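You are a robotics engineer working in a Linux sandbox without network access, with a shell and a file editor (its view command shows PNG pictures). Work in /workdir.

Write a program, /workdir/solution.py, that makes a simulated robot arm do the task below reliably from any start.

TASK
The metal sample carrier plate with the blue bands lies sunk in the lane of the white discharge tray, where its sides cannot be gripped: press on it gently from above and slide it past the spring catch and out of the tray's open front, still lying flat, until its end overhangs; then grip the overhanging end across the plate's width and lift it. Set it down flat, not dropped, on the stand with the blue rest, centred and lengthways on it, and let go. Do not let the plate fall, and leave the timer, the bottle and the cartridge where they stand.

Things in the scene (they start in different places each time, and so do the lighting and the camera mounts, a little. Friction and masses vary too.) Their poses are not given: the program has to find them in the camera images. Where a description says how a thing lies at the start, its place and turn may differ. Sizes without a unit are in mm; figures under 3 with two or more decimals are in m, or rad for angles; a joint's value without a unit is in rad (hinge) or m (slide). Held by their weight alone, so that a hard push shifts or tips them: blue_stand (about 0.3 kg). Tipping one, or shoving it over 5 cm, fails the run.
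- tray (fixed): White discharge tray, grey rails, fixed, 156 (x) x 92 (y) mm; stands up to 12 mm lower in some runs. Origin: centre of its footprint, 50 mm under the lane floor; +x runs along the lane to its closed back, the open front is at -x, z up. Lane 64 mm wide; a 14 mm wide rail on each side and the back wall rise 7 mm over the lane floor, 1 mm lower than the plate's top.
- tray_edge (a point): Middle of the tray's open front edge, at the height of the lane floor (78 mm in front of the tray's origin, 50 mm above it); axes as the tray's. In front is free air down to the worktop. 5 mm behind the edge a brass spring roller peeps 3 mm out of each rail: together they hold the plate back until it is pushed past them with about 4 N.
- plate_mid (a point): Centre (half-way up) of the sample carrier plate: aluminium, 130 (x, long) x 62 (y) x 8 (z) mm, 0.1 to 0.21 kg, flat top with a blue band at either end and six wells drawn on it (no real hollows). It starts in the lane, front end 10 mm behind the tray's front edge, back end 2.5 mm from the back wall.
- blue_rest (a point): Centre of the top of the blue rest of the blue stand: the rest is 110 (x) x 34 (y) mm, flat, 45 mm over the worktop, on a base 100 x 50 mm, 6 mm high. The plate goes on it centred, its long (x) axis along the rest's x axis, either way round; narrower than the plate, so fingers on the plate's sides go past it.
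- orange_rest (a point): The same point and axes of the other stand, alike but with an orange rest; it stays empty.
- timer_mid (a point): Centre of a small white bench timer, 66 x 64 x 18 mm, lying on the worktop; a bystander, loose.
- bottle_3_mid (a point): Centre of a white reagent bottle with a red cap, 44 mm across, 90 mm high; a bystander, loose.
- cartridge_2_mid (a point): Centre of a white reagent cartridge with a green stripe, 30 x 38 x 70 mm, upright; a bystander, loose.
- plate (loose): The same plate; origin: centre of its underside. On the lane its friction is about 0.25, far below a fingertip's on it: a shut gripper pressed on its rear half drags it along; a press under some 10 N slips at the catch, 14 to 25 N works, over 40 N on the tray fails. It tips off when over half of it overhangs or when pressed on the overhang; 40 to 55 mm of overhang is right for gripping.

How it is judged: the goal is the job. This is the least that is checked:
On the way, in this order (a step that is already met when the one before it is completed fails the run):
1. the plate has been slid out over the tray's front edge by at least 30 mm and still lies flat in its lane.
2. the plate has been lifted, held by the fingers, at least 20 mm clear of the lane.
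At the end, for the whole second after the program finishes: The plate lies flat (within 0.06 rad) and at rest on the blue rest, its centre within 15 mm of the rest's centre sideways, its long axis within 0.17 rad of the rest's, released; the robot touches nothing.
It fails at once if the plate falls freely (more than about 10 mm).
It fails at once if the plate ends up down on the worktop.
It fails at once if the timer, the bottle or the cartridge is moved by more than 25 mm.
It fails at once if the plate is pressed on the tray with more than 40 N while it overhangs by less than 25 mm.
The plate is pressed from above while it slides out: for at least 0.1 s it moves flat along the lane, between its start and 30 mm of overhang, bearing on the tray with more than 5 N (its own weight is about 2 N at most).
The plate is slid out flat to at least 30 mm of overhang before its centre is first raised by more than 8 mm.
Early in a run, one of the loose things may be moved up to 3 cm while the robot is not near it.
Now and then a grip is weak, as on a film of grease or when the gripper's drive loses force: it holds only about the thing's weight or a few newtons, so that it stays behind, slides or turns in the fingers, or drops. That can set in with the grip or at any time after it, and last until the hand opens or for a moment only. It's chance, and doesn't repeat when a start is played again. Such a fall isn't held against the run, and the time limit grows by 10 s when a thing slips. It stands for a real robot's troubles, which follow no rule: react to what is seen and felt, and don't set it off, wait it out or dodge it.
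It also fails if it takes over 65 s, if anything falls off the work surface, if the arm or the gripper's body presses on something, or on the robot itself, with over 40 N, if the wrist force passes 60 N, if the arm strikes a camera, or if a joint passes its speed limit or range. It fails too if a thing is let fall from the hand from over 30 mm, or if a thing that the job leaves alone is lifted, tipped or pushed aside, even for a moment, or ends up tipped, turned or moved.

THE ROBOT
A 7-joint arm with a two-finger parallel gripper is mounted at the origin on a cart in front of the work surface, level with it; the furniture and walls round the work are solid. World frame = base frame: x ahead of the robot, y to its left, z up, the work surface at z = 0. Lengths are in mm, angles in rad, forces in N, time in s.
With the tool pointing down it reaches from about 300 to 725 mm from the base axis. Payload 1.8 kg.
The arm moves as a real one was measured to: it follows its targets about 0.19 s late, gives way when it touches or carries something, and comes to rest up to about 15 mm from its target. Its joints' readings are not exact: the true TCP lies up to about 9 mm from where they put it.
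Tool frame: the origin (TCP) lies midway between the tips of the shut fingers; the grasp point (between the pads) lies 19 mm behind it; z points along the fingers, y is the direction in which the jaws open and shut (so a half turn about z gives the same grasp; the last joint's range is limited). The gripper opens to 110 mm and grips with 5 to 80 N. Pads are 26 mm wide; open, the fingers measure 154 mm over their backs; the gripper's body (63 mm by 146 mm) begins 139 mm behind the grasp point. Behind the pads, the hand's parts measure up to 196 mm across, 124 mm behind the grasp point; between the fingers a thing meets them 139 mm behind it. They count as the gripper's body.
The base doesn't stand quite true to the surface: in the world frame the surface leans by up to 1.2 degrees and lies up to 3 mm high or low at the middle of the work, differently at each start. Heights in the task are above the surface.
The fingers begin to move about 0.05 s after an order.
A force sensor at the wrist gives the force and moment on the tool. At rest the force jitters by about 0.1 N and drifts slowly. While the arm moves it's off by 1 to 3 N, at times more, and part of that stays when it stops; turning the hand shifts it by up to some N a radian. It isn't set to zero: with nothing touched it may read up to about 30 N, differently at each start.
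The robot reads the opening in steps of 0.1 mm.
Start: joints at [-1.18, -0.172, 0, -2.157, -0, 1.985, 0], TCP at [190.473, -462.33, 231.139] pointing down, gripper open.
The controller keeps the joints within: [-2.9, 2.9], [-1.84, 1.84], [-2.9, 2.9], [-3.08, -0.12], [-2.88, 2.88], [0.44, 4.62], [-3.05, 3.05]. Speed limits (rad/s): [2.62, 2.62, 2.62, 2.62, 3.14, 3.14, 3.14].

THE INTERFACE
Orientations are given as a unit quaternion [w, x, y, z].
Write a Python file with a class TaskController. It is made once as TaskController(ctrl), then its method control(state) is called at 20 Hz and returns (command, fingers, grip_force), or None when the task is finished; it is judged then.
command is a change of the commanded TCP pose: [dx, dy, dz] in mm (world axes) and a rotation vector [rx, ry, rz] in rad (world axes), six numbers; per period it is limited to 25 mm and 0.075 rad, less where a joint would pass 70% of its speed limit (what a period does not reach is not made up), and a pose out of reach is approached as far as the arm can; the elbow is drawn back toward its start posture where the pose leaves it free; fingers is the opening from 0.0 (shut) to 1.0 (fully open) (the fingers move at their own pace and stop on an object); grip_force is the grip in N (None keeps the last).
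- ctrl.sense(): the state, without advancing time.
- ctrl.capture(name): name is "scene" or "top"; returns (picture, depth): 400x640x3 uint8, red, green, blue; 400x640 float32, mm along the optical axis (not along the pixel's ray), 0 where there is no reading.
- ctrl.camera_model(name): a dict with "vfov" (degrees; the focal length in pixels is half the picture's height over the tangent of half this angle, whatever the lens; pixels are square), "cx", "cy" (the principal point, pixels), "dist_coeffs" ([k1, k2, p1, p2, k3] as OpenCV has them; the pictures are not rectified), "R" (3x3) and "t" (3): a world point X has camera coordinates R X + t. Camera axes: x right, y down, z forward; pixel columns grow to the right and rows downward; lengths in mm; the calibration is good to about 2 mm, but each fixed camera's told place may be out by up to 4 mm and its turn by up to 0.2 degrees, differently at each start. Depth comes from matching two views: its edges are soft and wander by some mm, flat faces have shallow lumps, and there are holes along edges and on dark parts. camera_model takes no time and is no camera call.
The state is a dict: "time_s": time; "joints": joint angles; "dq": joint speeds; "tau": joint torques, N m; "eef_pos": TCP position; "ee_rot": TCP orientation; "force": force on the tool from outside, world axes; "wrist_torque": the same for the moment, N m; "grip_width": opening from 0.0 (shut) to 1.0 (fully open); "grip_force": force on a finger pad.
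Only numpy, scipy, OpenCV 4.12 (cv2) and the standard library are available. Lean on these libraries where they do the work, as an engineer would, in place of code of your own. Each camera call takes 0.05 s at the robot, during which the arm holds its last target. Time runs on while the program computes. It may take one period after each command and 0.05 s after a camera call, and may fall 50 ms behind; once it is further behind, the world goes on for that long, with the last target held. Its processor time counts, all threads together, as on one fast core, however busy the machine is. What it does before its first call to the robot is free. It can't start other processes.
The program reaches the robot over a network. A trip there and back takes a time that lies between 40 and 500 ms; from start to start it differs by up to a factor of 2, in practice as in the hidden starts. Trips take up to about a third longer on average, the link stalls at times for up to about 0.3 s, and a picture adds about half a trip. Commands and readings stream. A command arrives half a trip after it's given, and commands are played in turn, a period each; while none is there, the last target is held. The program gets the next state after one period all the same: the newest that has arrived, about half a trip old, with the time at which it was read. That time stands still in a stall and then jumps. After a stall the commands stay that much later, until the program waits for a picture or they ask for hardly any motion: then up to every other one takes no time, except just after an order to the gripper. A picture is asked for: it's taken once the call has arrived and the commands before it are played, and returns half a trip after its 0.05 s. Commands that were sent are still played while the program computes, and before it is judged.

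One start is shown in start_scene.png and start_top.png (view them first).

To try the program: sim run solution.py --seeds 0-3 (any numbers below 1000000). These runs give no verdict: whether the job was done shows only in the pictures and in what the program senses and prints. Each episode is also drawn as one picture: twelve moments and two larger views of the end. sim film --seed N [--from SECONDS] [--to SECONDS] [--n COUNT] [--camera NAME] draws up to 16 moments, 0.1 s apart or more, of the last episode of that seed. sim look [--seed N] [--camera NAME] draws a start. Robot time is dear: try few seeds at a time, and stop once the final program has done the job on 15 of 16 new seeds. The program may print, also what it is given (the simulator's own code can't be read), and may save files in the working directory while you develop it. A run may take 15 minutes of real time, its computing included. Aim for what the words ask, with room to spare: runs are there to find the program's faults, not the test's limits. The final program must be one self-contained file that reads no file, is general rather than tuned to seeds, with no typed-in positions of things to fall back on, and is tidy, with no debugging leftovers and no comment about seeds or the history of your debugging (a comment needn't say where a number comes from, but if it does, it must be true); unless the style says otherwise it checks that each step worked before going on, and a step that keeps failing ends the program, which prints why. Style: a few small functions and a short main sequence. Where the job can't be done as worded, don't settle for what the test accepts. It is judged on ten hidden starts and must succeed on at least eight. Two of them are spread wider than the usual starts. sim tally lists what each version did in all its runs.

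View /workdir/start_scene.png

View /workdir/start_top.png

```bash
cd /workdir; ls -la; sim --help; sim run --help; sim look --help; sim film --help; nproc; python3 -V
```

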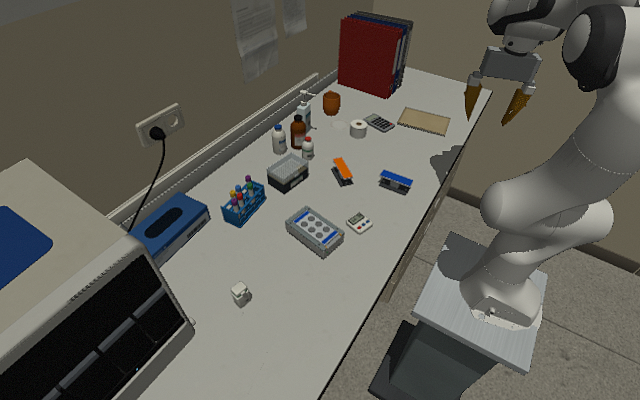

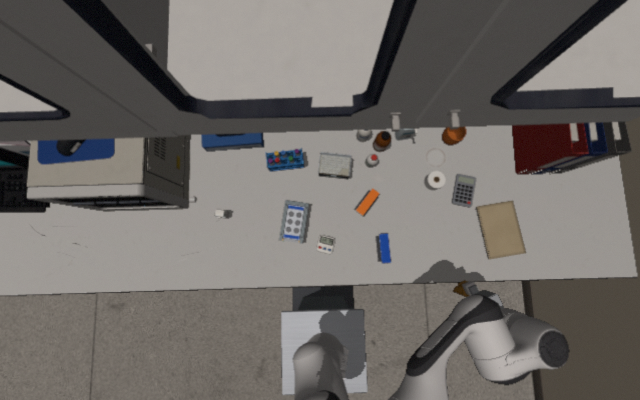

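```text
total 724
drwxr-xr-x  3 agent agent   4096 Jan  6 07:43 .
drwxr-xr-x 23 root  root    4096 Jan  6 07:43 ..
drwxr-xr-x  2 agent agent   4096 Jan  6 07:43 pics
-rw-r--r--  1 agent agent 394578 Jan  1  1970 start_scene.png
-rw-r--r--  1 agent agent 329334 Jan  1  1970 start_top.png
usage: sim [-h] {run,look,film,tally} ...

positional arguments:
  {run,look,film,tally}

options:
  -h, --help            show this help message and exit
usage: sim run [-h] [--seeds SEEDS] [--film] program

positional arguments:
  program

options:
  -h, --help     show this help message and exit
  --seeds SEEDS
  --film
usage: sim look [-h] [--seed SEED] [--camera CAMERA]

options:
  -h, --help       show this help message and exit
  --seed SEED
  --camera CAMERA
usage: sim film [-h] [--seed SEED] [--from START] [--to STOP] [--n N]
                [--camera CAMERA]

options:
  -h, --help       show this help message and exit
  --seed SEED
  --from START
  --to STOP
  --n N
  --camera CAMERA
4
Python 3.13.15
```

```bash
cd /workdir; mkdir -p data; cat > probe.py <<'E'
import numpy as np, pickle, time, os
class TaskController:
    def __init__(s, ctrl):
        s.c=ctrl
    def control(s, st):
        d={'state':st}
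        for n in ('scene','top'):
            d[n]=[s.c.capture(n) for _ in range(3)]
            d[n+'_m']=s.c.camera_model(n)
        k=len(os.listdir('data'))
        pickle.dump(d,open('data/%d_%d.pkl'%(k,os.getpid()),'wb'))
        print(k,os.getpid(),st, d['scene_m'], d['top_m'], s.c.sense()['time_s'])
        return None
E
sim run probe.py --seeds 0-0; ls data pics
```

```text
seed 0: ran (2.13 s)
  peaks (forces smoothed over 0.04 s; joint_speed as a share of its limit): {'wrist_N': 0.06, 'joint_speed': 0.0}
  printed:
    0 862 {'time_s': 0.0, 'joints': array([-1.18000305e+00, -1.72469402e-01,  1.90574157e-04, -2.15576290e+00,
           -2.96523069e-07,  1.98526337e+00,  1.92116534e-05]), 'dq': array([-2.48180003e-03, -1.23830776e-03, -2.09788703e-03, -6.41278293e-04,
            1.15599939e-03,  3.72526686e-03,  8.90622080e-06]), 'tau': array([-1.28726656e-01, -2.64730711e+01, -2.89676398e-01,  2.49527719e+01,
            7.59245675e-01,  2.59759281e+00,  4.17243100e-03]), 'eef_pos': array([ 190.77202246, -462.8206905 ,  231.97930129]), 'ee_rot': array([ 5.61599098e-04,  8.30986349e-01, -5.56291936e-01,  8.09308025e-04]), 'force': array([  5.76749126,  11.19020026, -18.75028808]), 'wrist_torque': array([ 0.34603613, -0.00719187,  0.10042038]), 'grip_force': 0.0, 'grip_width': 0.9995294117647058} {'vfov': 61.25663120563175, 'cx': 316.2681158214247, 'cy': 200.91626463260533, 'dist_coeffs': array([-0.06833957,  0.        ,  0.        ,  0.        ,  0.        ]), 'R': array([[-0.86289135, -0.50485103, -0.02332274],
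           [-0.34447227,  0.62128591, -0.70380585],
           [ 0.3698072 , -0.59927395, -0.71000942]]), 't': array([460.62962645, 232.61648247, 868.2545572 ])} {'vfov': 60.766173950556045, 'cx': 320.94166897828654, 'cy': 199.2306164290888, 'dist_coeffs': array([0.00697369, 0.        , 0.        , 0.        , 0.        ]), 'R': array([[ 0.0040537 , -0.99995246, -0.00886853],
           [-0.99021587, -0.00277686, -0.13951635],
           [ 0.13948509,  0.00934731, -0.99018005]]), 't': array([  16.55422962,  573.032122  , 1294.14003154])} 0.8083
1 run
data:
0_862.pkl

pics:
```

```bash
cd /workdir; sim run probe.py --seeds 1-11 | grep -v '^  ' ; ls data pics; sim tally; sim look --seed 1; sim look --seed 1 --camera foo
```

```text
seed 1: ran (2.07 s)
seed 2: ran (2.06 s)
seed 3: ran (1.97 s)
seed 4: ran (2.09 s)
seed 5: ran (1.97 s)
seed 6: ran (1.99 s)
seed 7: ran (2.08 s)
seed 8: ran (2.16 s)
seed 9: ran (2.05 s)
seed 10: ran (1.97 s)
seed 11: ran (2.05 s)
11 run
data:
0_862.pkl
10_959.pkl
11_974.pkl
1_893.pkl
2_895.pkl
3_896.pkl
4_894.pkl
5_925.pkl
6_928.pkl
7_931.pkl
8_944.pkl
9_962.pkl

pics:
version 1, probe.py: 12 runs, on seeds 0-11; peak wrist force 0 N, highest fall 0 mm, largest shift of a thing to be left alone 0 mm
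The program as it stands hasn't run.
picture: /workdir/pics/look_1.png
refused: cameras: scene, top
```

```bash
cd /workdir; cat > v.py <<'E'
import pickle,glob,numpy as np,cv2
fs=sorted(glob.glob('data/*.pkl'),key=lambda f:int(f.split('/')[1].split('_')[0]))
D=[pickle.load(open(f,'rb')) for f in fs]
if __name__=='__main__':
    t=[cv2.resize(d['top'][0][0][110:300,170:490],None,fx=2,fy=2,interpolation=cv2.INTER_CUBIC) for d in D]
    cv2.imwrite('pics/tops.png',np.vstack([np.hstack(t[i:i+3]) for i in range(0,12,3)])[...,::-1])
    t=[d['scene'][0][0] for d in D]
    cv2.imwrite('pics/scenes.png',np.vstack([np.hstack(t[i:i+3]) for i in range(0,12,3)])[...,::-1])
    for d in D:
        for n in('scene','top'):
            m=d[n+'_m'];print(n,(-m['R'].T@m['t']).round(),end=' ')
        print()
E
python3 v.py
```

View /workdir/pics/tops.png

View /workdir/pics/scenes.png

```text
scene [157. 608. 791.] top [ 387.    6. 1362.] 
scene [185. 636. 791.] top [ 411.   11. 1358.] 
scene [145. 622. 789.] top [ 361.   -5. 1372.] 
scene [149. 604. 798.] top [ 368.  -16. 1381.] 
scene [177. 641. 811.] top [ 406.   13. 1358.] 
scene [162. 630. 794.] top [ 365.  -15. 1382.] 
scene [185. 640. 817.] top [ 393.  -15. 1387.] 
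scene [136. 609. 787.] top [ 378.   -2. 1352.] 
scene [146. 637. 804.] top [ 373.   18. 1374.] 
scene [154. 630. 793.] top [ 396.   -4. 1390.] 
scene [165. 654. 783.] top [ 379.   13. 1380.] 
scene [138. 646. 794.] top [ 356.   16. 1349.]
```

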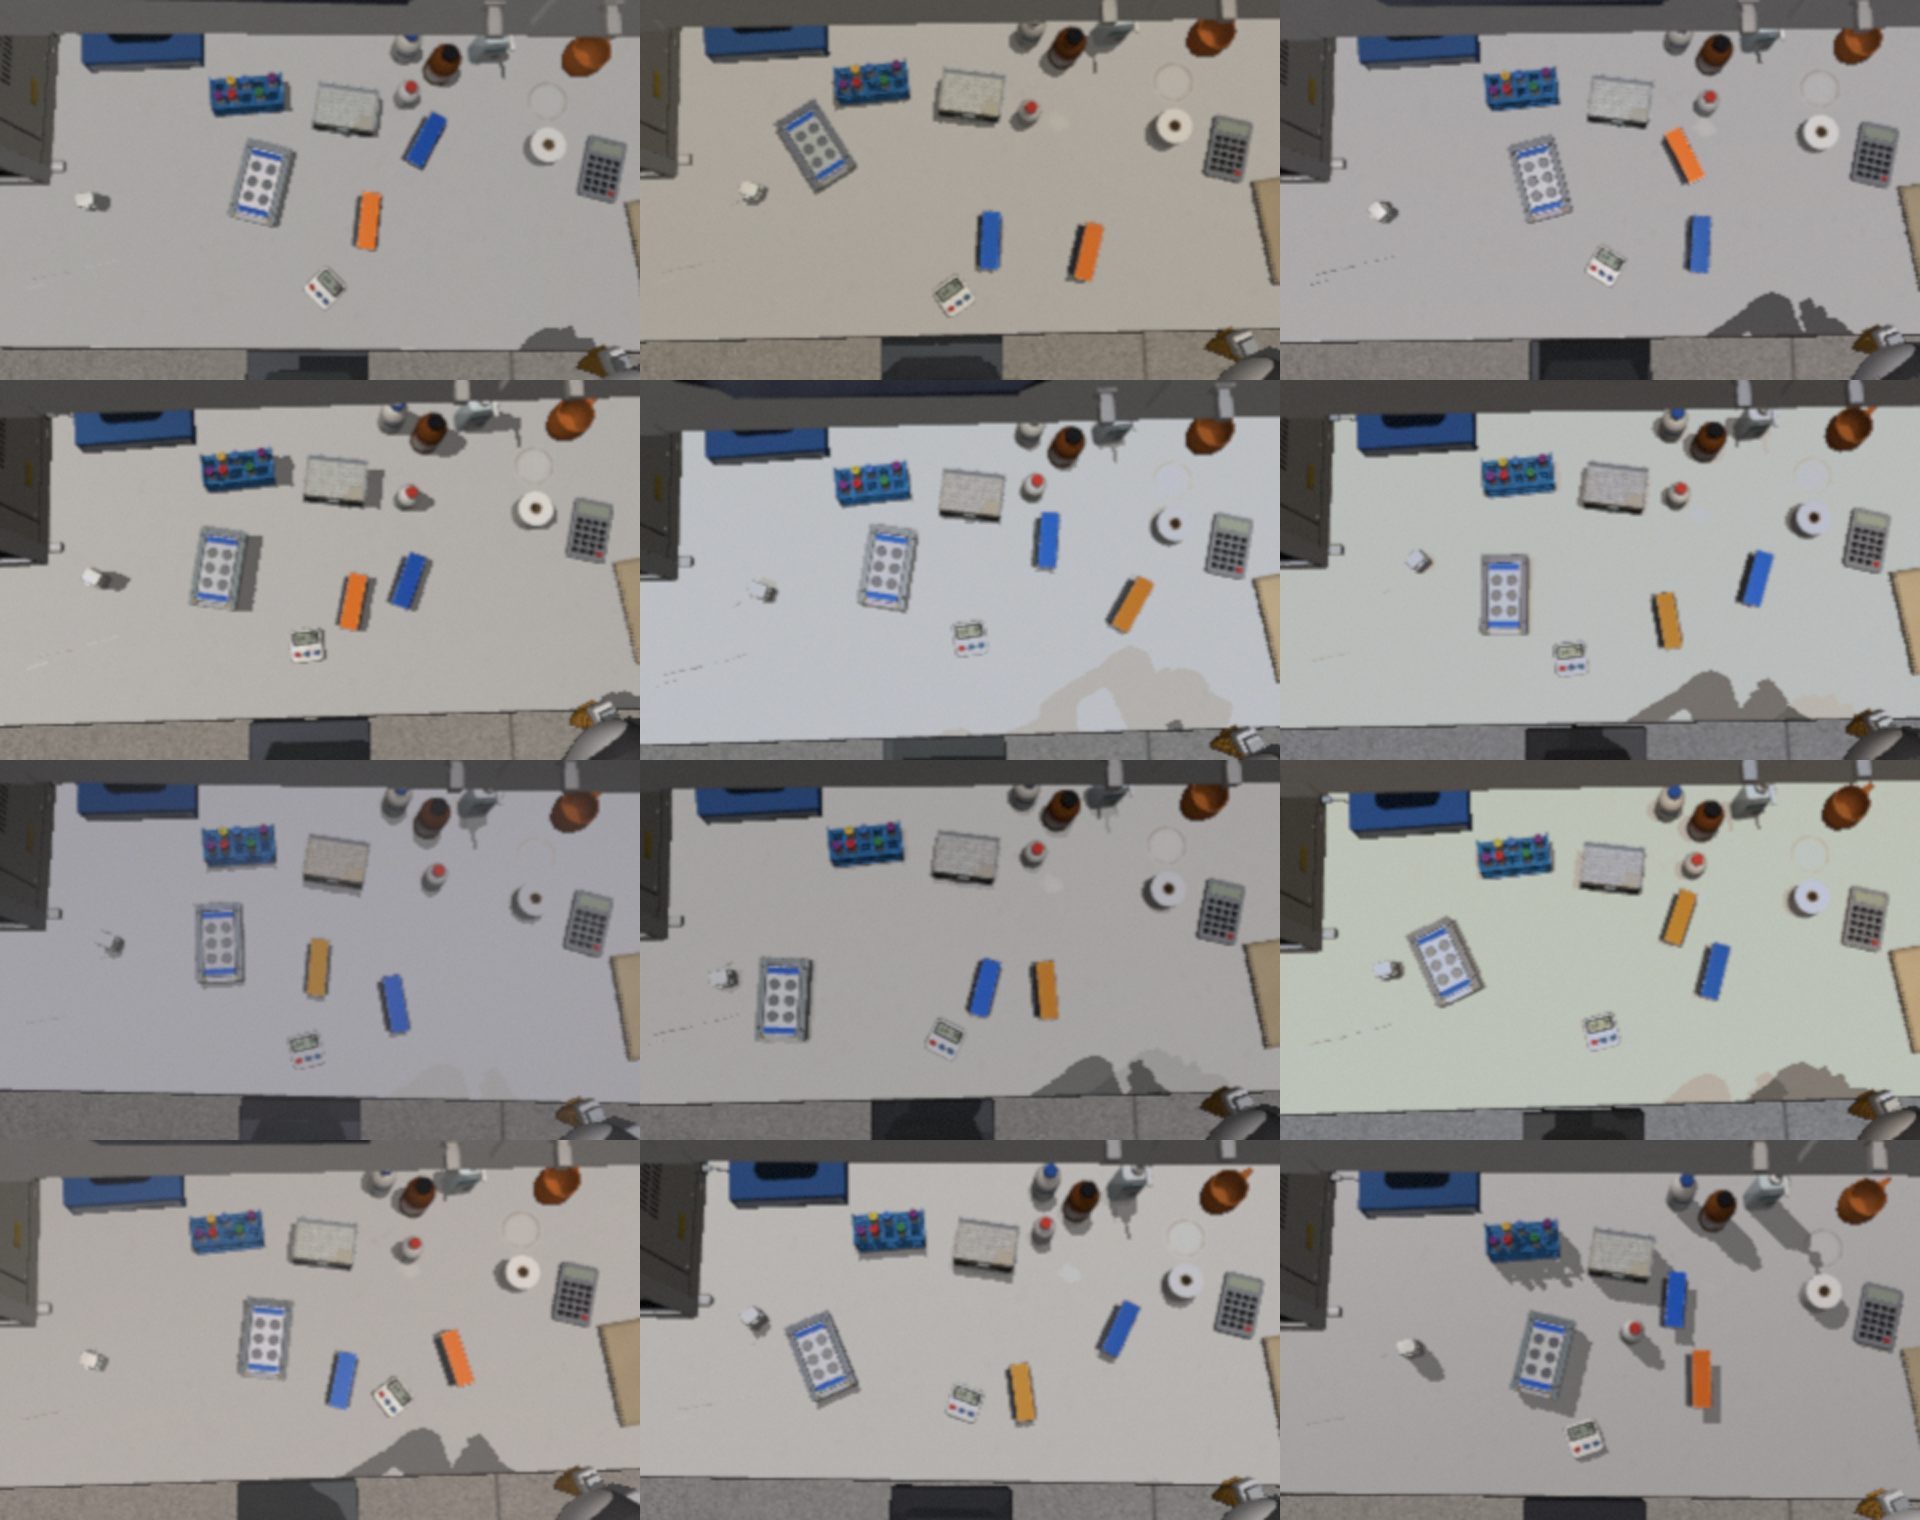

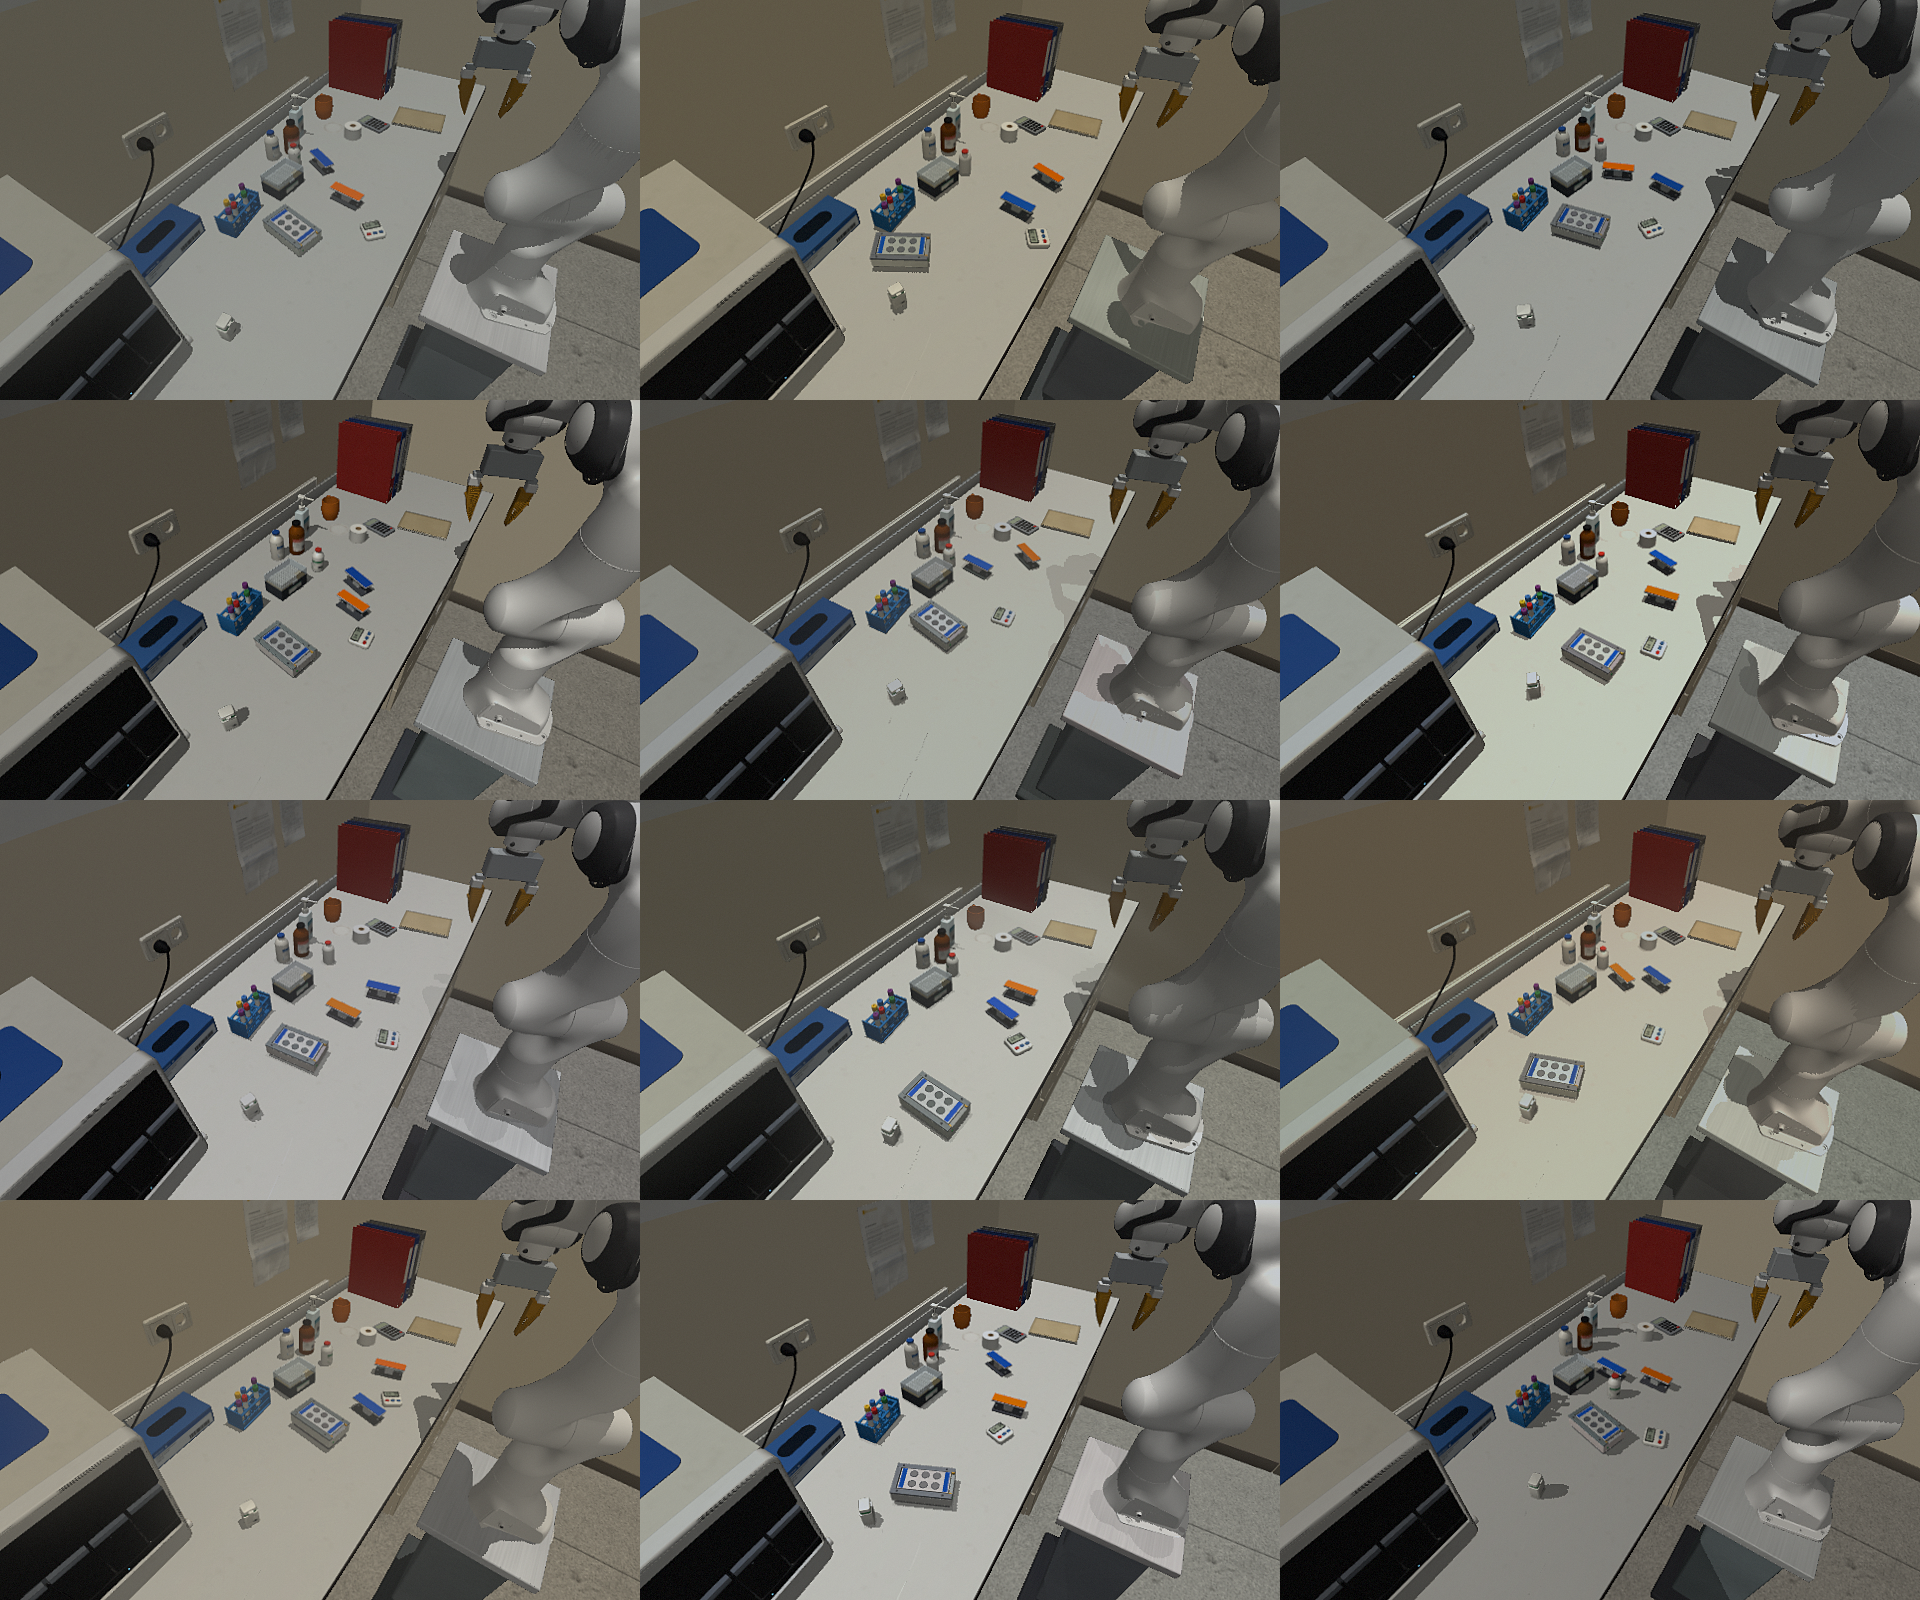

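```bash
cd /workdir; cat > v2.py <<'E'
from v import *
def K(m):
    f=200/np.tan(np.radians(m['vfov'])/2); return np.array([[f,0,m['cx']],[0,f,m['cy']],[0,0,1]])
def cloud(m,dep):
    u,v=np.meshgrid(np.arange(640.),np.arange(400.))
    r=cv2.undistortPoints(np.stack([u,v],-1).reshape(-1,1,2),K(m),m['dist_coeffs']).reshape(400,640,2)
    P=np.dstack([r,np.ones((400,640))])*dep[...,None]
    return (P-m['t'])@m['R']
def proj(m,X):
    return cv2.projectPoints(X.reshape(-1,3),cv2.Rodrigues(m['R'])[0],m['t'],K(m),m['dist_coeffs'])[0].reshape(X.shape[:-1]+(2,)).astype(np.float32)
if __name__=='__main__':
  rows=[]
  for d in D[:3]:
    row=[]
    for n in('top','scene'):
        m=d[n+'_m']
        x,y=np.meshgrid(np.arange(700,250,-1.),np.arange(250,-300,-1.),indexing='ij')
        uv=proj(m,np.dstack([x,y,x*0+50]))
        im=cv2.remap(d[n][0][0],uv,None,cv2.INTER_CUBIC)
        P=cloud(m,d[n][0][1]); z=P[...,2].astype(np.float32); z[d[n][0][1]==0]=-100
        zz=cv2.remap(z,uv,None,cv2.INTER_NEAREST)
        c=cv2.applyColorMap(np.clip((zz+15)*255/90,0,255).astype(np.uint8),cv2.COLORMAP_TURBO); c[zz==-100]=0
        row+=[im[...,::-1],c]
    rows.append(np.hstack(row))
  cv2.imwrite('pics/o.png',np.vstack(rows))
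  d=D[0]
  for n in('top','scene'):
    print(np.std(d[n][0][0].astype(float)-d[n][1][0]), np.median(np.abs(d[n][0][1]-d[n][1][1])))
E
python3 v2.py
```

View /workdir/pics/o.png

```text
1.4340667490720935 2.184845
1.6689097758248497 1.8520203
```

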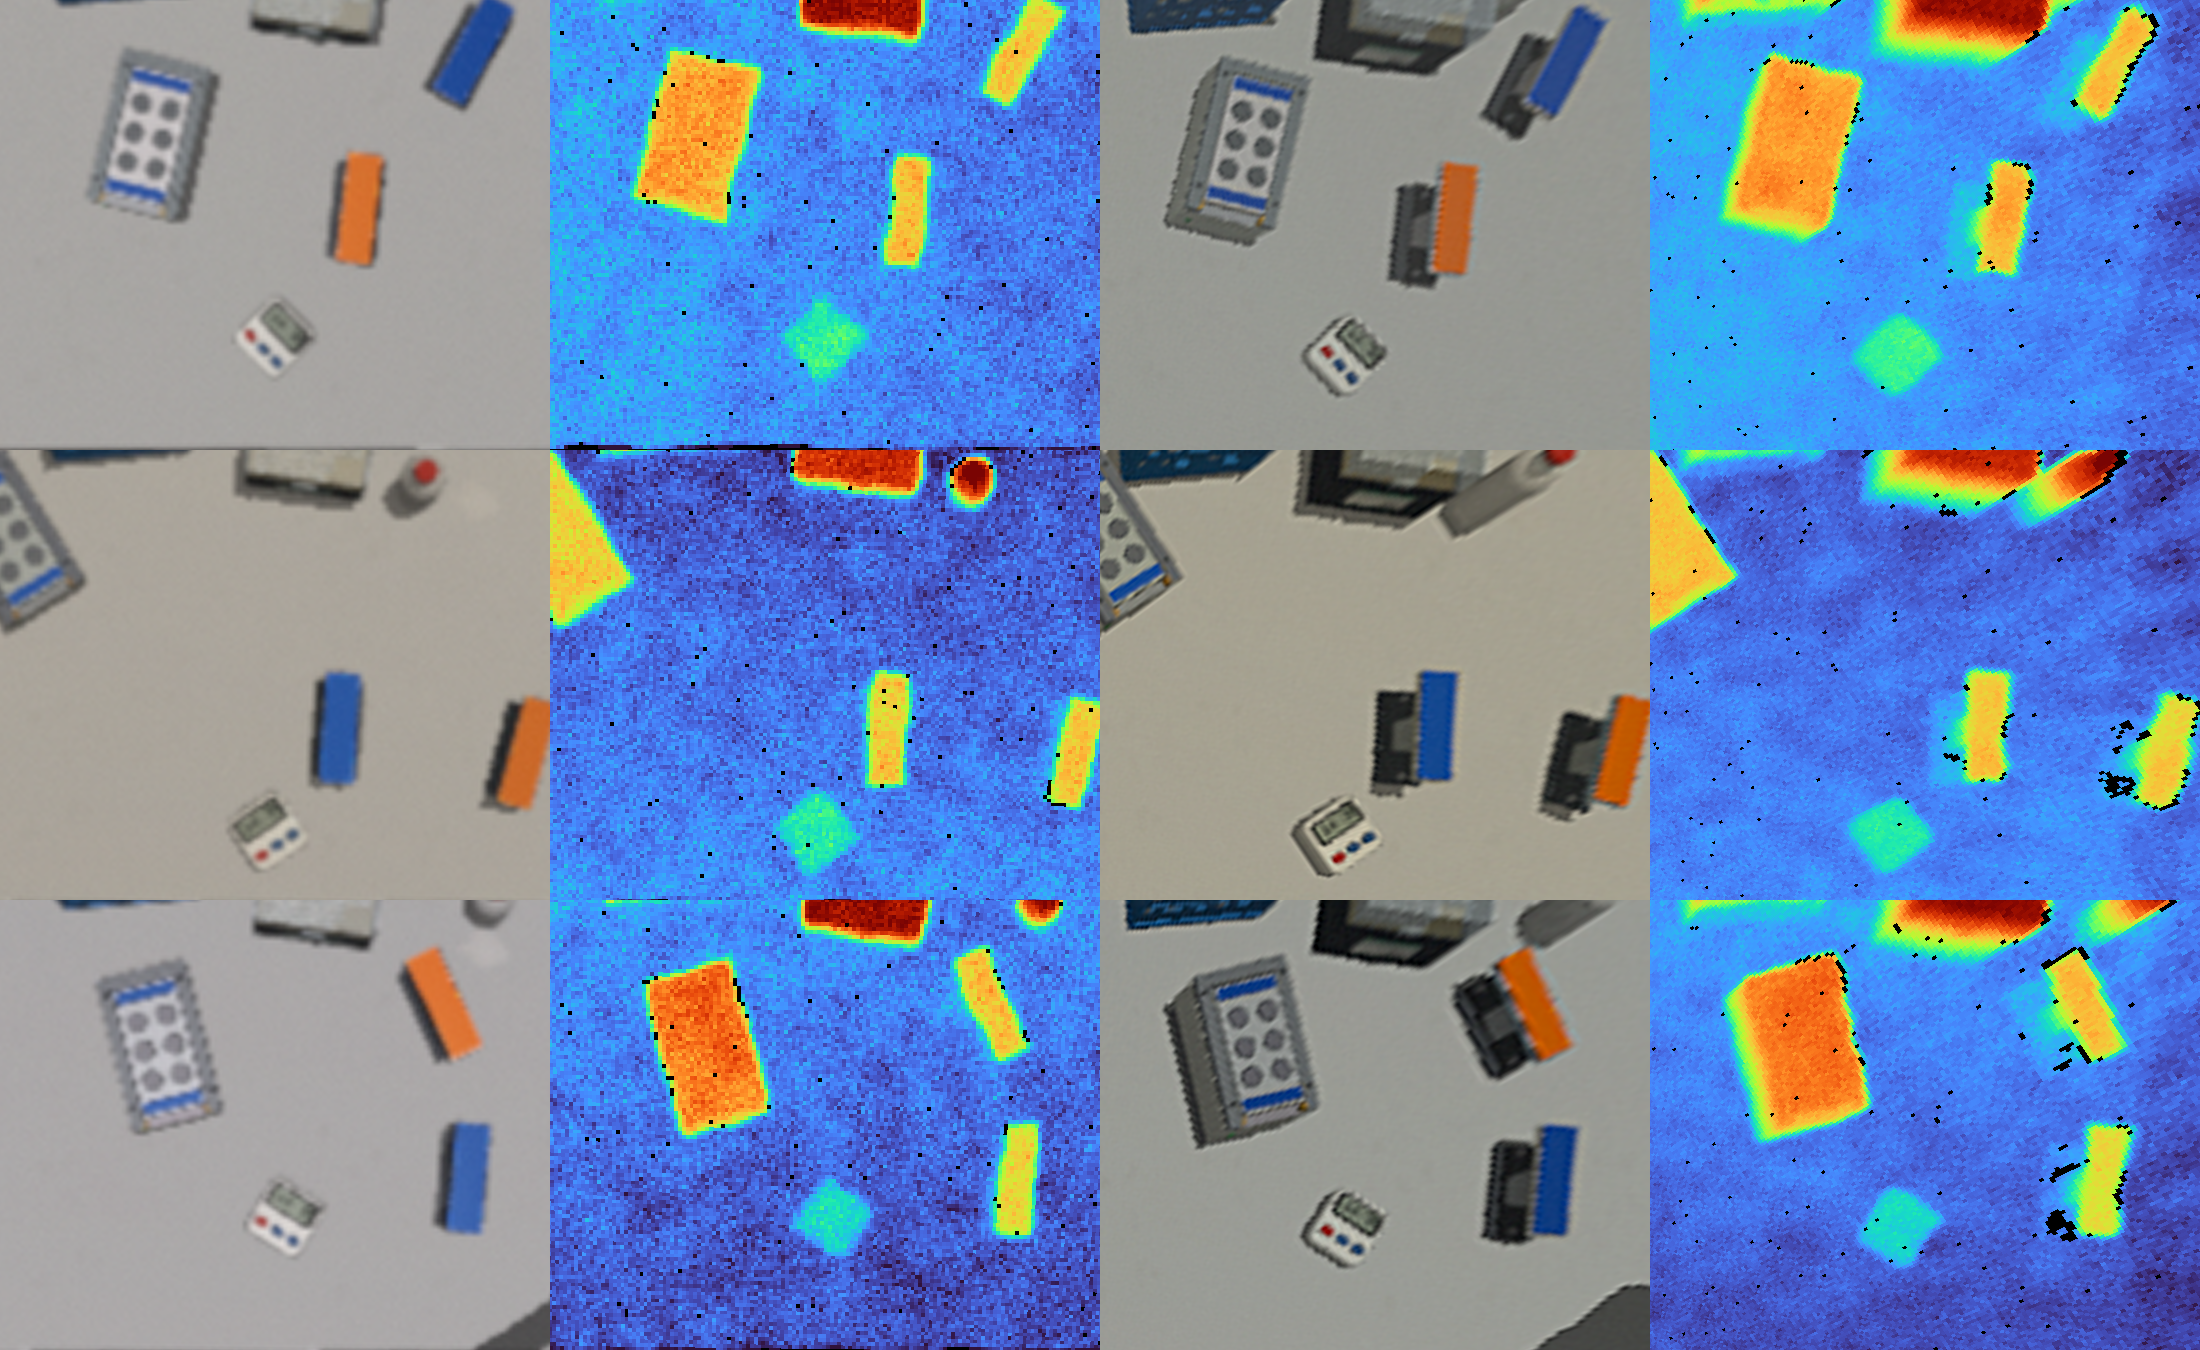

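```bash
cd /workdir; cat > v3.py <<'E'
from v2 import *
def blobs(m,im,dep):
    P=cloud(m,dep); f=im.astype(np.float32)
    b=(f[...,2]-f[...,0])/(f[...,2]+f[...,0]+10)
    ok=dep>0
    b0=np.median(b[ok&(abs(P[...,2])<15)])
    mask=(b-b0>0.2)
    n,lab=cv2.connectedComponents(mask.astype(np.uint8))
    out=[]
    for i in range(1,n):
        s=lab==i
        if s.sum()<8 or (s&ok).sum()<5: continue
        z=np.median(P[s&ok][:,2])
        if not 30<z<75: continue
        C=-m['R'].T@m['t']; r=cloud(m,np.ones_like(dep))[s]-C
        Q=C+r*((z-C[2])/r[:,2:])
        c=Q.mean(0); w,v=np.linalg.eigh(np.cov(Q[:,:2].T))
        if c[0]>750 or c[0]<200 or abs(c[1])>500: continue
        out.append((c,np.sqrt(12*w[::-1]),np.degrees(np.arctan(v[1,1]/v[0,1])),np.median(f[s],0)))
    return out
rows=[]
for k,d in enumerate(D):
    t=[]
    for n in('top','scene'):
        m=d[n+'_m'];o=blobs(m,*d[n][0])
        for c,l,a,col in o: print(k,n,c.round(1),l.round(1),round(a,1),col)
        B=[x for x in o if 40<x[1][0]<70 and x[1][1]<20]
        for a in B:
          for b in B:
            if b[0][0]>a[0][0] and 100<np.linalg.norm(a[0]-b[0])<120:
                c=(a[0]+b[0])/2;u=b[0]-a[0];u[2]=0;print('   plate',c.round(1),np.linalg.norm(u).round(1),np.degrees(np.arctan2(u[1],u[0])).round(1));u/=np.linalg.norm(u);v=np.cross([0,0,1],u)
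                x,y=np.meshgrid(np.arange(-100,100,.5),np.arange(-60,60,.5))
                t.append(cv2.remap(d[n][0][0],proj(m,c+x[...,None]*u+y[...,None]*v),None,cv2.INTER_CUBIC))
    rows+= (t+[np.zeros((240,400,3),np.uint8)]*2)[:2]
cv2.imwrite('pics/o.png',np.vstack([np.hstack(rows[i:i+4]) for i in range(0,24,4)])[...,::-1])
E
python3 v3.py
```

View /workdir/pics/o.png

```text
0 top [737.2 125.5  50.1] [144.8  76.5] -87.0 [ 38.5  72.  103. ]
0 top [ 652.2 -224.6   40.3] [110.1  37.8] -28.8 [ 34.  73. 149.]
0 top [619.7  88.7  49.6] [58.2 10.2] 76.4 [ 67.  95. 159.]
0 top [509.6 115.1  49.4] [57.1 10.8] 77.2 [ 82.  103.5 162. ]
   plate [564.7 101.9  49.5] 113.2 -13.5
0 scene [ 642.  -222.1   43.5] [108.5  34.3] -27.5 [ 41.  72. 136.]
0 scene [725.8 135.   40.3] [185.4 100.8] -77.4 [41. 61. 82.]
0 scene [611.4  87.5  49.6] [60.  12.8] 76.1 [ 44.  77. 136.]
0 scene [502.2 113.7  50.2] [59.7 11.3] 75.7 [ 40.  71. 136.]
   plate [556.8 100.6  49.9] 112.3 -13.5
1 top [731.7 133.   42.6] [143.1  75.7] -86.0 [36. 68. 96.]
1 top [661.1 276.2  41.9] [59.8 12.8] -58.2 [ 68.5  95.  152. ]
1 top [564.6 216.4  43. ] [62.  12.1] -58.9 [ 65.  94. 154.]
1 top [421.  -89.2  40.2] [109.9  39. ] -3.9 [ 44.  87. 161.]
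   plate [612.9 246.3  42.4] 113.5 31.8
1 scene [426.5 -93.4  42.4] [108.8  35.3] -3.5 [ 19.  71. 143.]
1 scene [665.6 270.9  43.3] [59.6 12.3] -58.8 [ 16.  69. 145.]
1 scene [569.6 211.7  45.4] [57.9 12.4] -58.4 [ 18.  71. 145.]
   plate [617.6 241.3  44.3] 112.7 31.7
2 top [731.8 122.   51.4] [140.5  76.5] -85.5 [ 43.  80. 117.]
2 top [606.1 104.5  57.9] [60.4 10.1] -74.9 [ 72. 100. 165.]
2 top [498.1  77.8  52. ] [58.  10.5] -75.6 [ 81.5 111.  176. ]
2 top [ 423.3 -218.8   38.2] [107.6  36.4] -5.2 [ 60.  98. 172.]
   plate [552.1  91.1  54.9] 111.2 13.9
2 scene [ 423.3 -217.1   38.1] [110.3  33.5] -5.8 [ 13.  58. 127.]
2 scene [731.7 137.2  40.4] [186.2 100. ] -75.8 [16. 45. 68.]
2 scene [608.3 109.   55.5] [59.6 12. ] -75.5 [  9.  56. 127.]
2 scene [499.6  81.   53.7] [60.6 11.9] -76.2 [  7.  55. 126.]
   plate [554.   95.   54.6] 112.2 14.5
3 top [735.7 125.2  53.2] [140.1  75.9] -85.5 [38. 67. 95.]
3 top [595.7 164.4  58.5] [63.9 11.3] 79.8 [ 76. 103. 171.]
3 top [ 506.  -201.5   40.9] [107.7  38.2] -22.4 [ 39.  77. 157.]
3 top [484.3 183.5  58.9] [58.9 12. ] 79.6 [ 87. 114. 176.]
   plate [540.  174.   58.7] 113.0 -9.7
3 scene [ 501.6 -197.5   34.8] [110.2  33.7] -21.2 [ 14.  56. 129.]
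3 scene [731.  138.4  32.2] [185.8 100.5] -77.5 [16. 50. 79.]
3 scene [591.6 165.8  53.3] [59.3 13.6] 80.5 [ 27.  54. 129.]
3 scene [480.3 184.9  53.4] [59.6 12.1] 79.8 [ 16.  54. 129.]
   plate [536.  175.3  53.4] 113.0 -9.7
4 top [729.  125.2  47.1] [139.8  74.5] -85.8 [ 45.  87. 127.]
4 top [ 610.6 -210.9   42.2] [108.6  34.9] -6.7 [ 48.  99. 187.]
4 top [619.9  93.8  56.4] [62.3 11.4] 79.3 [ 72.5 110.5 190. ]
4 top [508.9 114.5  59.4] [59.5 11.6] 78.9 [ 77. 114. 193.]
   plate [564.4 104.1  57.9] 112.8 -10.6
4 scene [ 614.  -209.5   50.1] [108.4  33.4] -6.3 [ 42.  79. 150.]
4 scene [729.4 139.3  40.6] [186.3  96.8] -76.5 [41. 62. 83.]
4 scene [622.5  94.4  62.9] [60.4 13.8] 80.0 [ 52.   82.5 148.5]
4 scene [511.8 115.   63.9] [60.3 11.6] 79.2 [ 41.5  77.  150. ]
   plate [567.1 104.7  63.4] 112.6 -10.6
5 top [731.5 126.1  46.7] [140.3  75.6] -87.0 [ 45.  85. 120.]
5 top [ 519.5 -343.8   31.6] [108.9  35.6] -18.1 [ 52.  98. 186.]
5 top [551.4 159.7  47.4] [57.5 13.5] 88.0 [ 81. 112. 188.]
5 top [436.1 159.3  50.5] [61.9 11. ] 89.3 [ 70. 110. 190.]
   plate [493.8 159.5  49. ] 115.3 0.2
5 scene [ 524.5 -345.7   36.1] [109.6  35.4] -16.8 [ 20.   78.5 171. ]
5 scene [735.5 136.6  37.2] [185.1  99.1] -76.5 [18. 51. 76.]
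5 scene [555.3 156.   52.3] [60.7 13.2] -89.9 [ 30.5  80.  174. ]
5 scene [442.1 158.4  53.8] [59.6 11.6] 89.0 [ 18.  77. 173.]
   plate [498.7 157.2  53. ] 113.3 -1.2
6 top [733.6 124.6  53. ] [139.4  75.2] -86.5 [ 54.  81. 116.]
6 top [596.  167.9  53.5] [60.3 10.6] -86.0 [ 79.5 100.5 164. ]
6 top [483.9 157.1  55.2] [60.2 11.4] -84.4 [ 78. 102. 165.]
6 top [ 428.  -187.4   49.4] [107.4  34.2] 10.3 [ 65.  92. 164.]
   plate [540.  162.5  54.4] 112.6 5.5
6 scene [ 430.4 -185.9   49. ] [109.6  33. ] 11.0 [ 47.  77. 153.]
6 scene [734.3 138.7  40.7] [184.9  96.6] -76.7 [34. 61. 89.]
6 scene [598.4 166.1  54.3] [59.2 12.2] -86.4 [ 38.  74. 154.]
6 scene [486.4 160.1  56. ] [59.5 11.7] -86.2 [ 42.  75. 154.]
   plate [542.4 163.1  55.1] 112.2 3.1
7 top [732.8 127.5  57.2] [139.3  75.3] -86.2 [ 35.  69. 102.]
7 top [454.9 -96.6  38.7] [108.4  38.1] -15.8 [ 44.  84. 167.]
7 top [491.6 285.6  59.9] [59.9 10.8] 88.5 [ 60.  89. 163.]
7 top [379.1 291.3  58.5] [60.3 10.6] 89.0 [ 65.5  92.5 165. ]
   plate [435.3 288.4  59.2] 112.6 -2.9
7 scene [723.4 141.5  46.6] [183.7 100.5] -76.4 [39. 58. 77.]
7 scene [447.5 -92.8  43.4] [109.8  33.6] -15.7 [ 46.  85. 172.]
7 scene [487.9 286.9  60.4] [59.  13.5] 85.8 [ 43.5  84.  174. ]
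7 scene [376.1 292.8  60. ] [59.8 12.1] 86.0 [ 43.  84. 175.]
   plate [432.  289.9  60.2] 111.9 -3.0
8 top [732.2 125.4  47.5] [139.1  76.8] -85.5 [ 46.  84. 117.]
8 top [578.6 292.8  48.7] [60.  11.3] -67.7 [ 79. 110. 172.]
8 top [ 495.6 -260.6   43.6] [108.2  35.1] -16.9 [ 48.  91. 167.]
8 top [475.2 246.8  49.9] [59.  11.5] -65.0 [ 76.5 107.5 175.5]
   plate [526.9 269.8  49.3] 113.2 24.0
8 scene [ 498.  -255.8   49.8] [108.6  33.1] -16.3 [ 49.  79. 141.]
8 scene [732.9 138.6  39.2] [187.3  99.5] -76.7 [44. 64. 82.]
8 scene [581.8 294.1  51.4] [61.1 12.7] -66.5 [ 46.  76. 141.]
8 scene [479.3 248.2  51.6] [60.6 12.1] -66.0 [ 47.5  78.  141. ]
   plate [530.6 271.2  51.5] 112.4 24.1
9 top [732.7 129.4  50.5] [143.3  75.9] -87.6 [ 60.  90. 123.]
9 top [574.4  51.3  56.6] [56.1  9.3] 83.2 [ 85. 113. 174.]
9 top [434.8 -90.4  44.8] [107.1  36.5] -13.2 [ 76. 110. 181.]
9 top [462.7  65.6  59.1] [57.5 11.3] 82.4 [ 90.5 117.  179. ]
   plate [518.5  58.4  57.9] 112.7 -7.3
9 scene [731.7 137.5  31. ] [186.3  90.1] -83.1 [51. 68. 84.]
9 scene [432.6 -89.2  47.5] [108.9  34. ] -12.1 [ 52.  81. 142.]
9 scene [574.7  50.8  57. ] [59.  13.2] 82.4 [ 53.   84.5 142. ]
9 scene [461.4  65.6  60.8] [60.1 11.5] 82.7 [ 52.  82. 142.]
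   plate [518.1  58.2  58.9] 114.3 -7.4
10 top [737.5 127.9  47.1] [138.9  77.2] -84.8 [ 41.  78. 115.]
10 top [ 548.  -327.9   46.4] [108.5  35.3] -26.0 [ 47.  87. 164.]
10 top [537.3 284.8  51. ] [61.4 11.5] -67.7 [ 80. 106. 170.]
10 top [434.1 238.7  52.9] [56.3 11.8] -66.0 [ 76.  106.  170.5]
   plate [485.7 261.7  52. ] 113.0 24.1
10 scene [ 541.8 -331.1   41. ] [111.   34.7] -25.4 [ 18.  69. 154.]
10 scene [729.8 139.9  31.7] [188.   99.3] -76.1 [18. 51. 80.]
10 scene [530.2 283.8  50.1] [61.  12.4] -66.6 [ 17.  70. 156.]
10 scene [426.8 238.9  52.2] [60.6 12.1] -66.9 [ 17.  69. 157.]
   plate [478.5 261.4  51.1] 112.8 23.4
11 top [725.6 124.8  47.4] [140.9  77.4] -85.9 [35. 65. 94.]
11 top [ 615.3 -171.8   42.8] [110.3  37.9] -4.2 [ 36.  78. 166.]
11 top [556.4  72.   49.6] [60.9 12. ] 76.5 [ 68.  94. 168.]
11 top [446.9  98.2  48.6] [60.7 12.5] 77.3 [ 70.  98. 169.]
   plate [501.7  85.1  49.1] 112.7 -13.5
11 scene [ 617.2 -170.4   43.4] [111.9  35.1] -6.0 [ 12.  57. 130.]
11 scene [727.3 136.7  34. ] [189.  100.3] -75.8 [14. 46. 71.]
11 scene [558.7  72.1  50.9] [59.6 14.2] 77.3 [ 31.  65. 131.]
11 scene [449.5  98.6  49.8] [60.5 12.5] 77.1 [ 20.5  58.5 130. ]
   plate [504.1  85.3  50.3] 112.4 -13.7
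```

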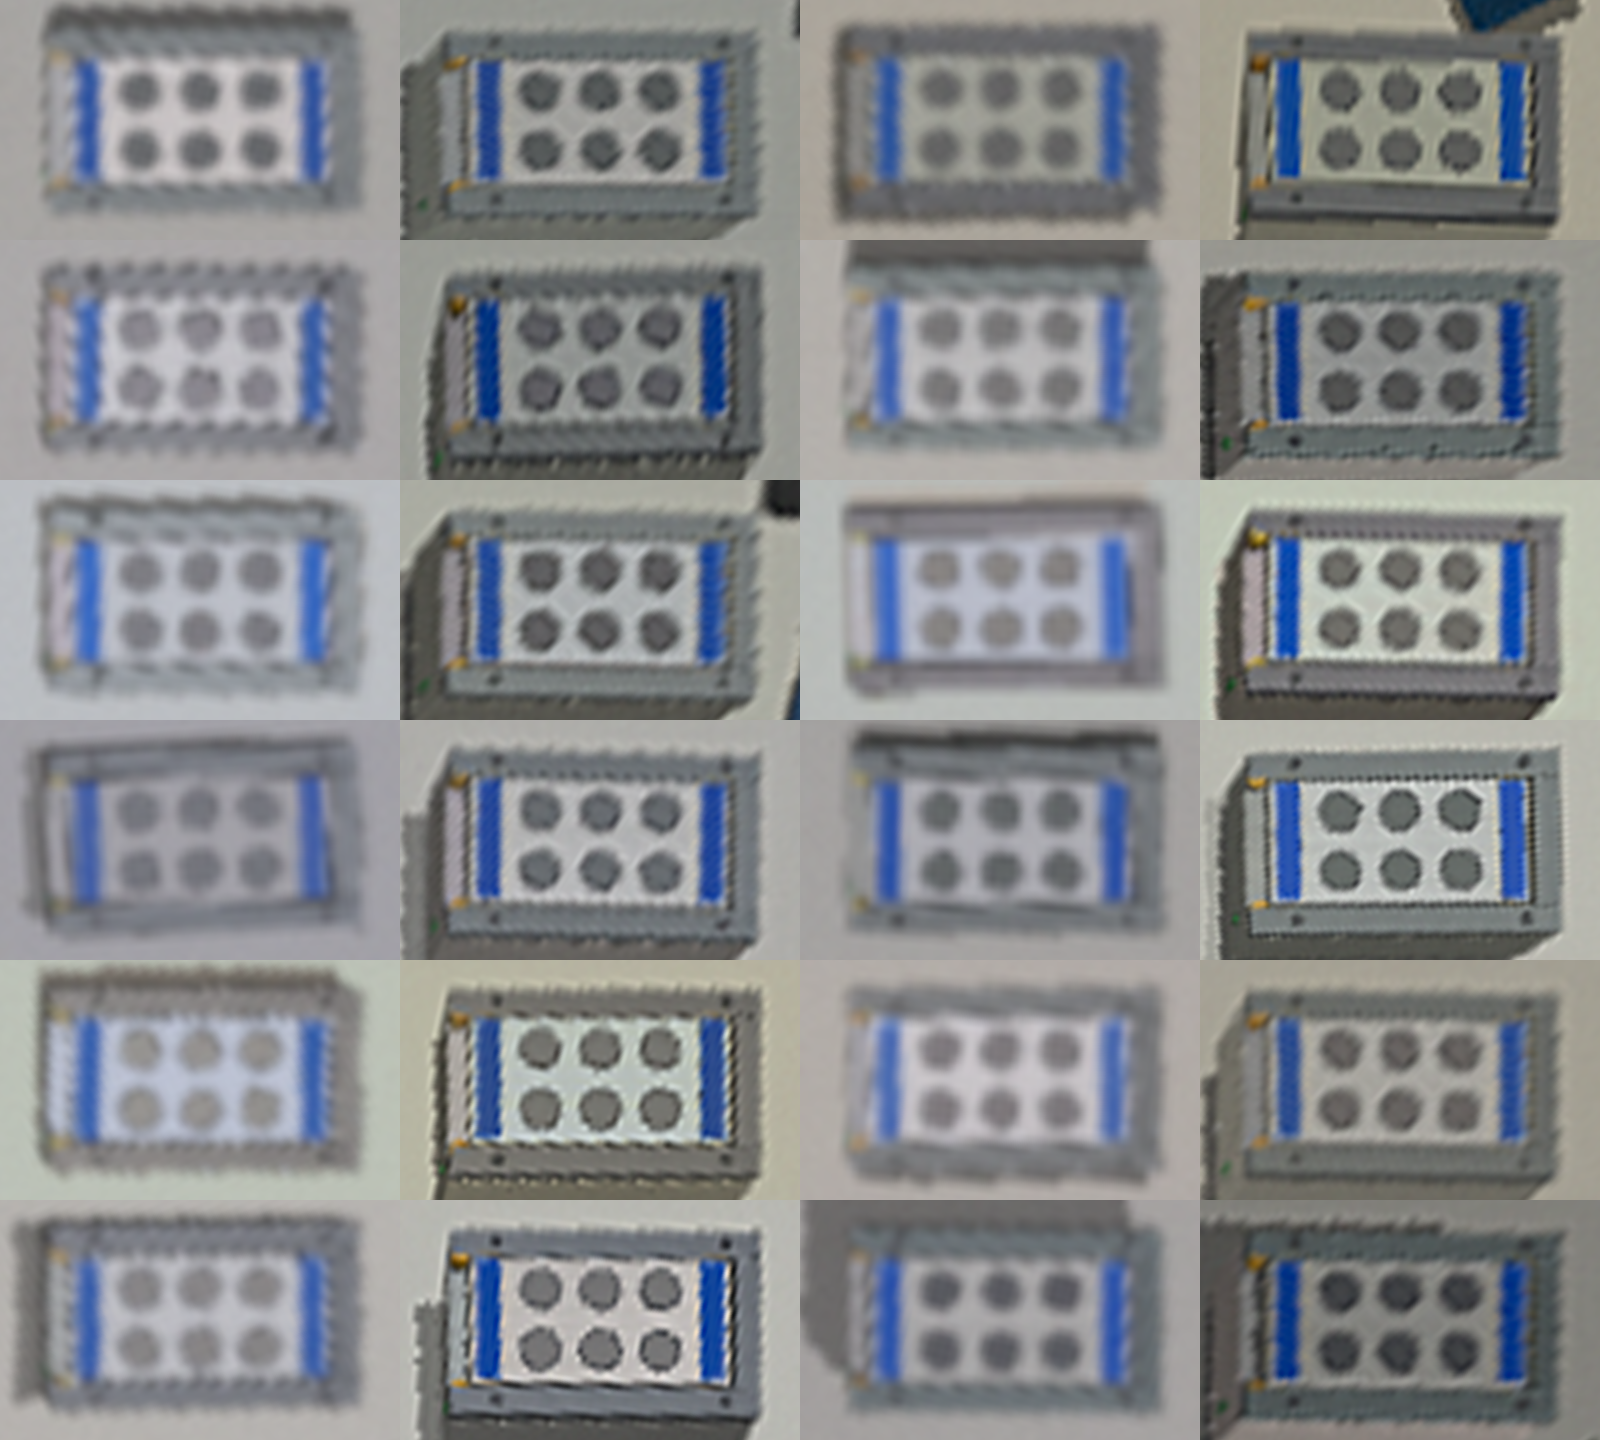

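```bash
cd /workdir; mkdir -p log; cat > ex1.py <<'E'
import numpy as np, pickle, cv2
from scipy.spatial.transform import Rotation as Rot
def down(y): return Rot.from_euler('z',y)*Rot.from_euler('x',np.pi)
class TaskController:
    def __init__(s, ctrl):
        s.c=ctrl; s.g=s.main(); s.log=[]; s.pics=[]; s.f=1.; s.gf=30; s.tag=''
        st=ctrl.sense(); s.p=st['eef_pos'].copy(); s.R=Rot.from_quat(np.roll(st['ee_rot'],-1))
    def control(s, st):
        s.st=st
        try: p,R=next(s.g)
        except StopIteration:
            pickle.dump(dict(log=s.log,pics=s.pics,m={n:s.c.camera_model(n) for n in('scene','top')}),open('log/ex1.pkl','wb')); return None
        d=np.r_[p-s.p,(R*s.R.inv()).as_rotvec()]; s.p=np.array(p,float); s.R=R
        s.log.append(dict(st,cmd=s.p.copy(),cR=R.as_quat(),tag=s.tag))
        return d,s.f,s.gf
    def mv(s,p,T,R=None):
        p0,R0=s.p.copy(),s.R; rv=((R if R is not None else R0)*R0.inv()).as_rotvec(); n=int(T*20)
        for i in range(1,n+1):
            a=(1-np.cos(np.pi*i/n))/2
            yield p0+a*(np.array(p)-p0),Rot.from_rotvec(a*rv)*R0
    def w(s,T):
        for i in range(int(T*20)): yield s.p,s.R
    def pic(s): s.pics.append((s.tag,s.st,s.c.capture('scene'),s.c.capture('top')))
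    def main(s):
        c=np.array([556.8,100.6,49.9]); y=np.radians(-13.5); u=np.array([np.cos(y),np.sin(y),0]); Z=np.array([0,0,1.])
        s.f=0; s.tag='go'
        yield from s.mv(c+30*u+150*Z,3,down(y))
        yield from s.mv(c+30*u+30*Z,1.2)
        yield from s.w(1.5); s.pic()
        f0=s.st['force']; s.tag='down'
        while (s.st['force']-f0)[2]<4: yield s.p-.5*Z,s.R
        s.tag='w';yield from s.w(1)
        s.tag='press'
        while (s.st['force']-f0)[2]<16: yield s.p-.2*Z,s.R
        yield from s.w(1); s.pic()
        s.tag='slide'
        for i in range(70):
            yield s.p-.9*u+Z*np.clip(.01*((s.st['force']-f0)[2]-18),-.3,.3),s.R
        yield from s.w(1); s.pic()
        s.tag='up'
        yield from s.mv(s.p+45*Z,1); s.f=.85
        yield from s.mv(c-100*u+30*Z,1.2)
        yield from s.w(1.5); s.pic()
        s.tag='d2'
        yield from s.mv(c-100*u-19*Z,1.5)
        yield from s.w(1); s.pic()
        s.tag='close'; s.f=0; s.gf=40
        yield from s.w(2); s.pic()
        s.tag='lift'
        yield from s.mv(s.p+60*Z,1.5)
        yield from s.w(1); s.pic()
        s.tag='carry'; r=np.array([642,-222.1,43.5]); y=np.radians(-28); u=np.array([np.cos(y),np.sin(y),0])
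        yield from s.mv(s.p+70*Z,1)
        yield from s.mv(r-42*u+130*Z,2.5,down(y))
        yield from s.mv(r-42*u+20*Z,1.5)
        yield from s.w(1.5); s.pic()
        s.tag='set'; f0=s.st['force']
        for i in range(130):
            if (s.st['force']-f0)[2]>5: break
            yield s.p-.5*Z,s.R
        yield from s.w(1); s.pic(); s.f=.85; s.tag='open'
        yield from s.w(1.5); s.pic()
        yield from s.mv(s.p+100*Z,1.5)
        yield from s.w(1); s.pic()
E
sim run ex1.py --seeds 0; python3 -c "import matplotlib; print(matplotlib.__version__)"
```

```text
seed 0: ran (53.46 s)
  peaks (forces smoothed over 0.04 s; joint_speed as a share of its limit): {'wrist_N': 18.5, 'joint_speed': 0.2}
seed 0 drawn, picture: /workdir/pics/film_13_0.png
1 run
Traceback (most recent call last):
  File "<string>", line 1, in <module>
    import matplotlib; print(matplotlib.__version__)
    ^^^^^^^^^^^^^^^^^
ModuleNotFoundError: No module named 'matplotlib'
```

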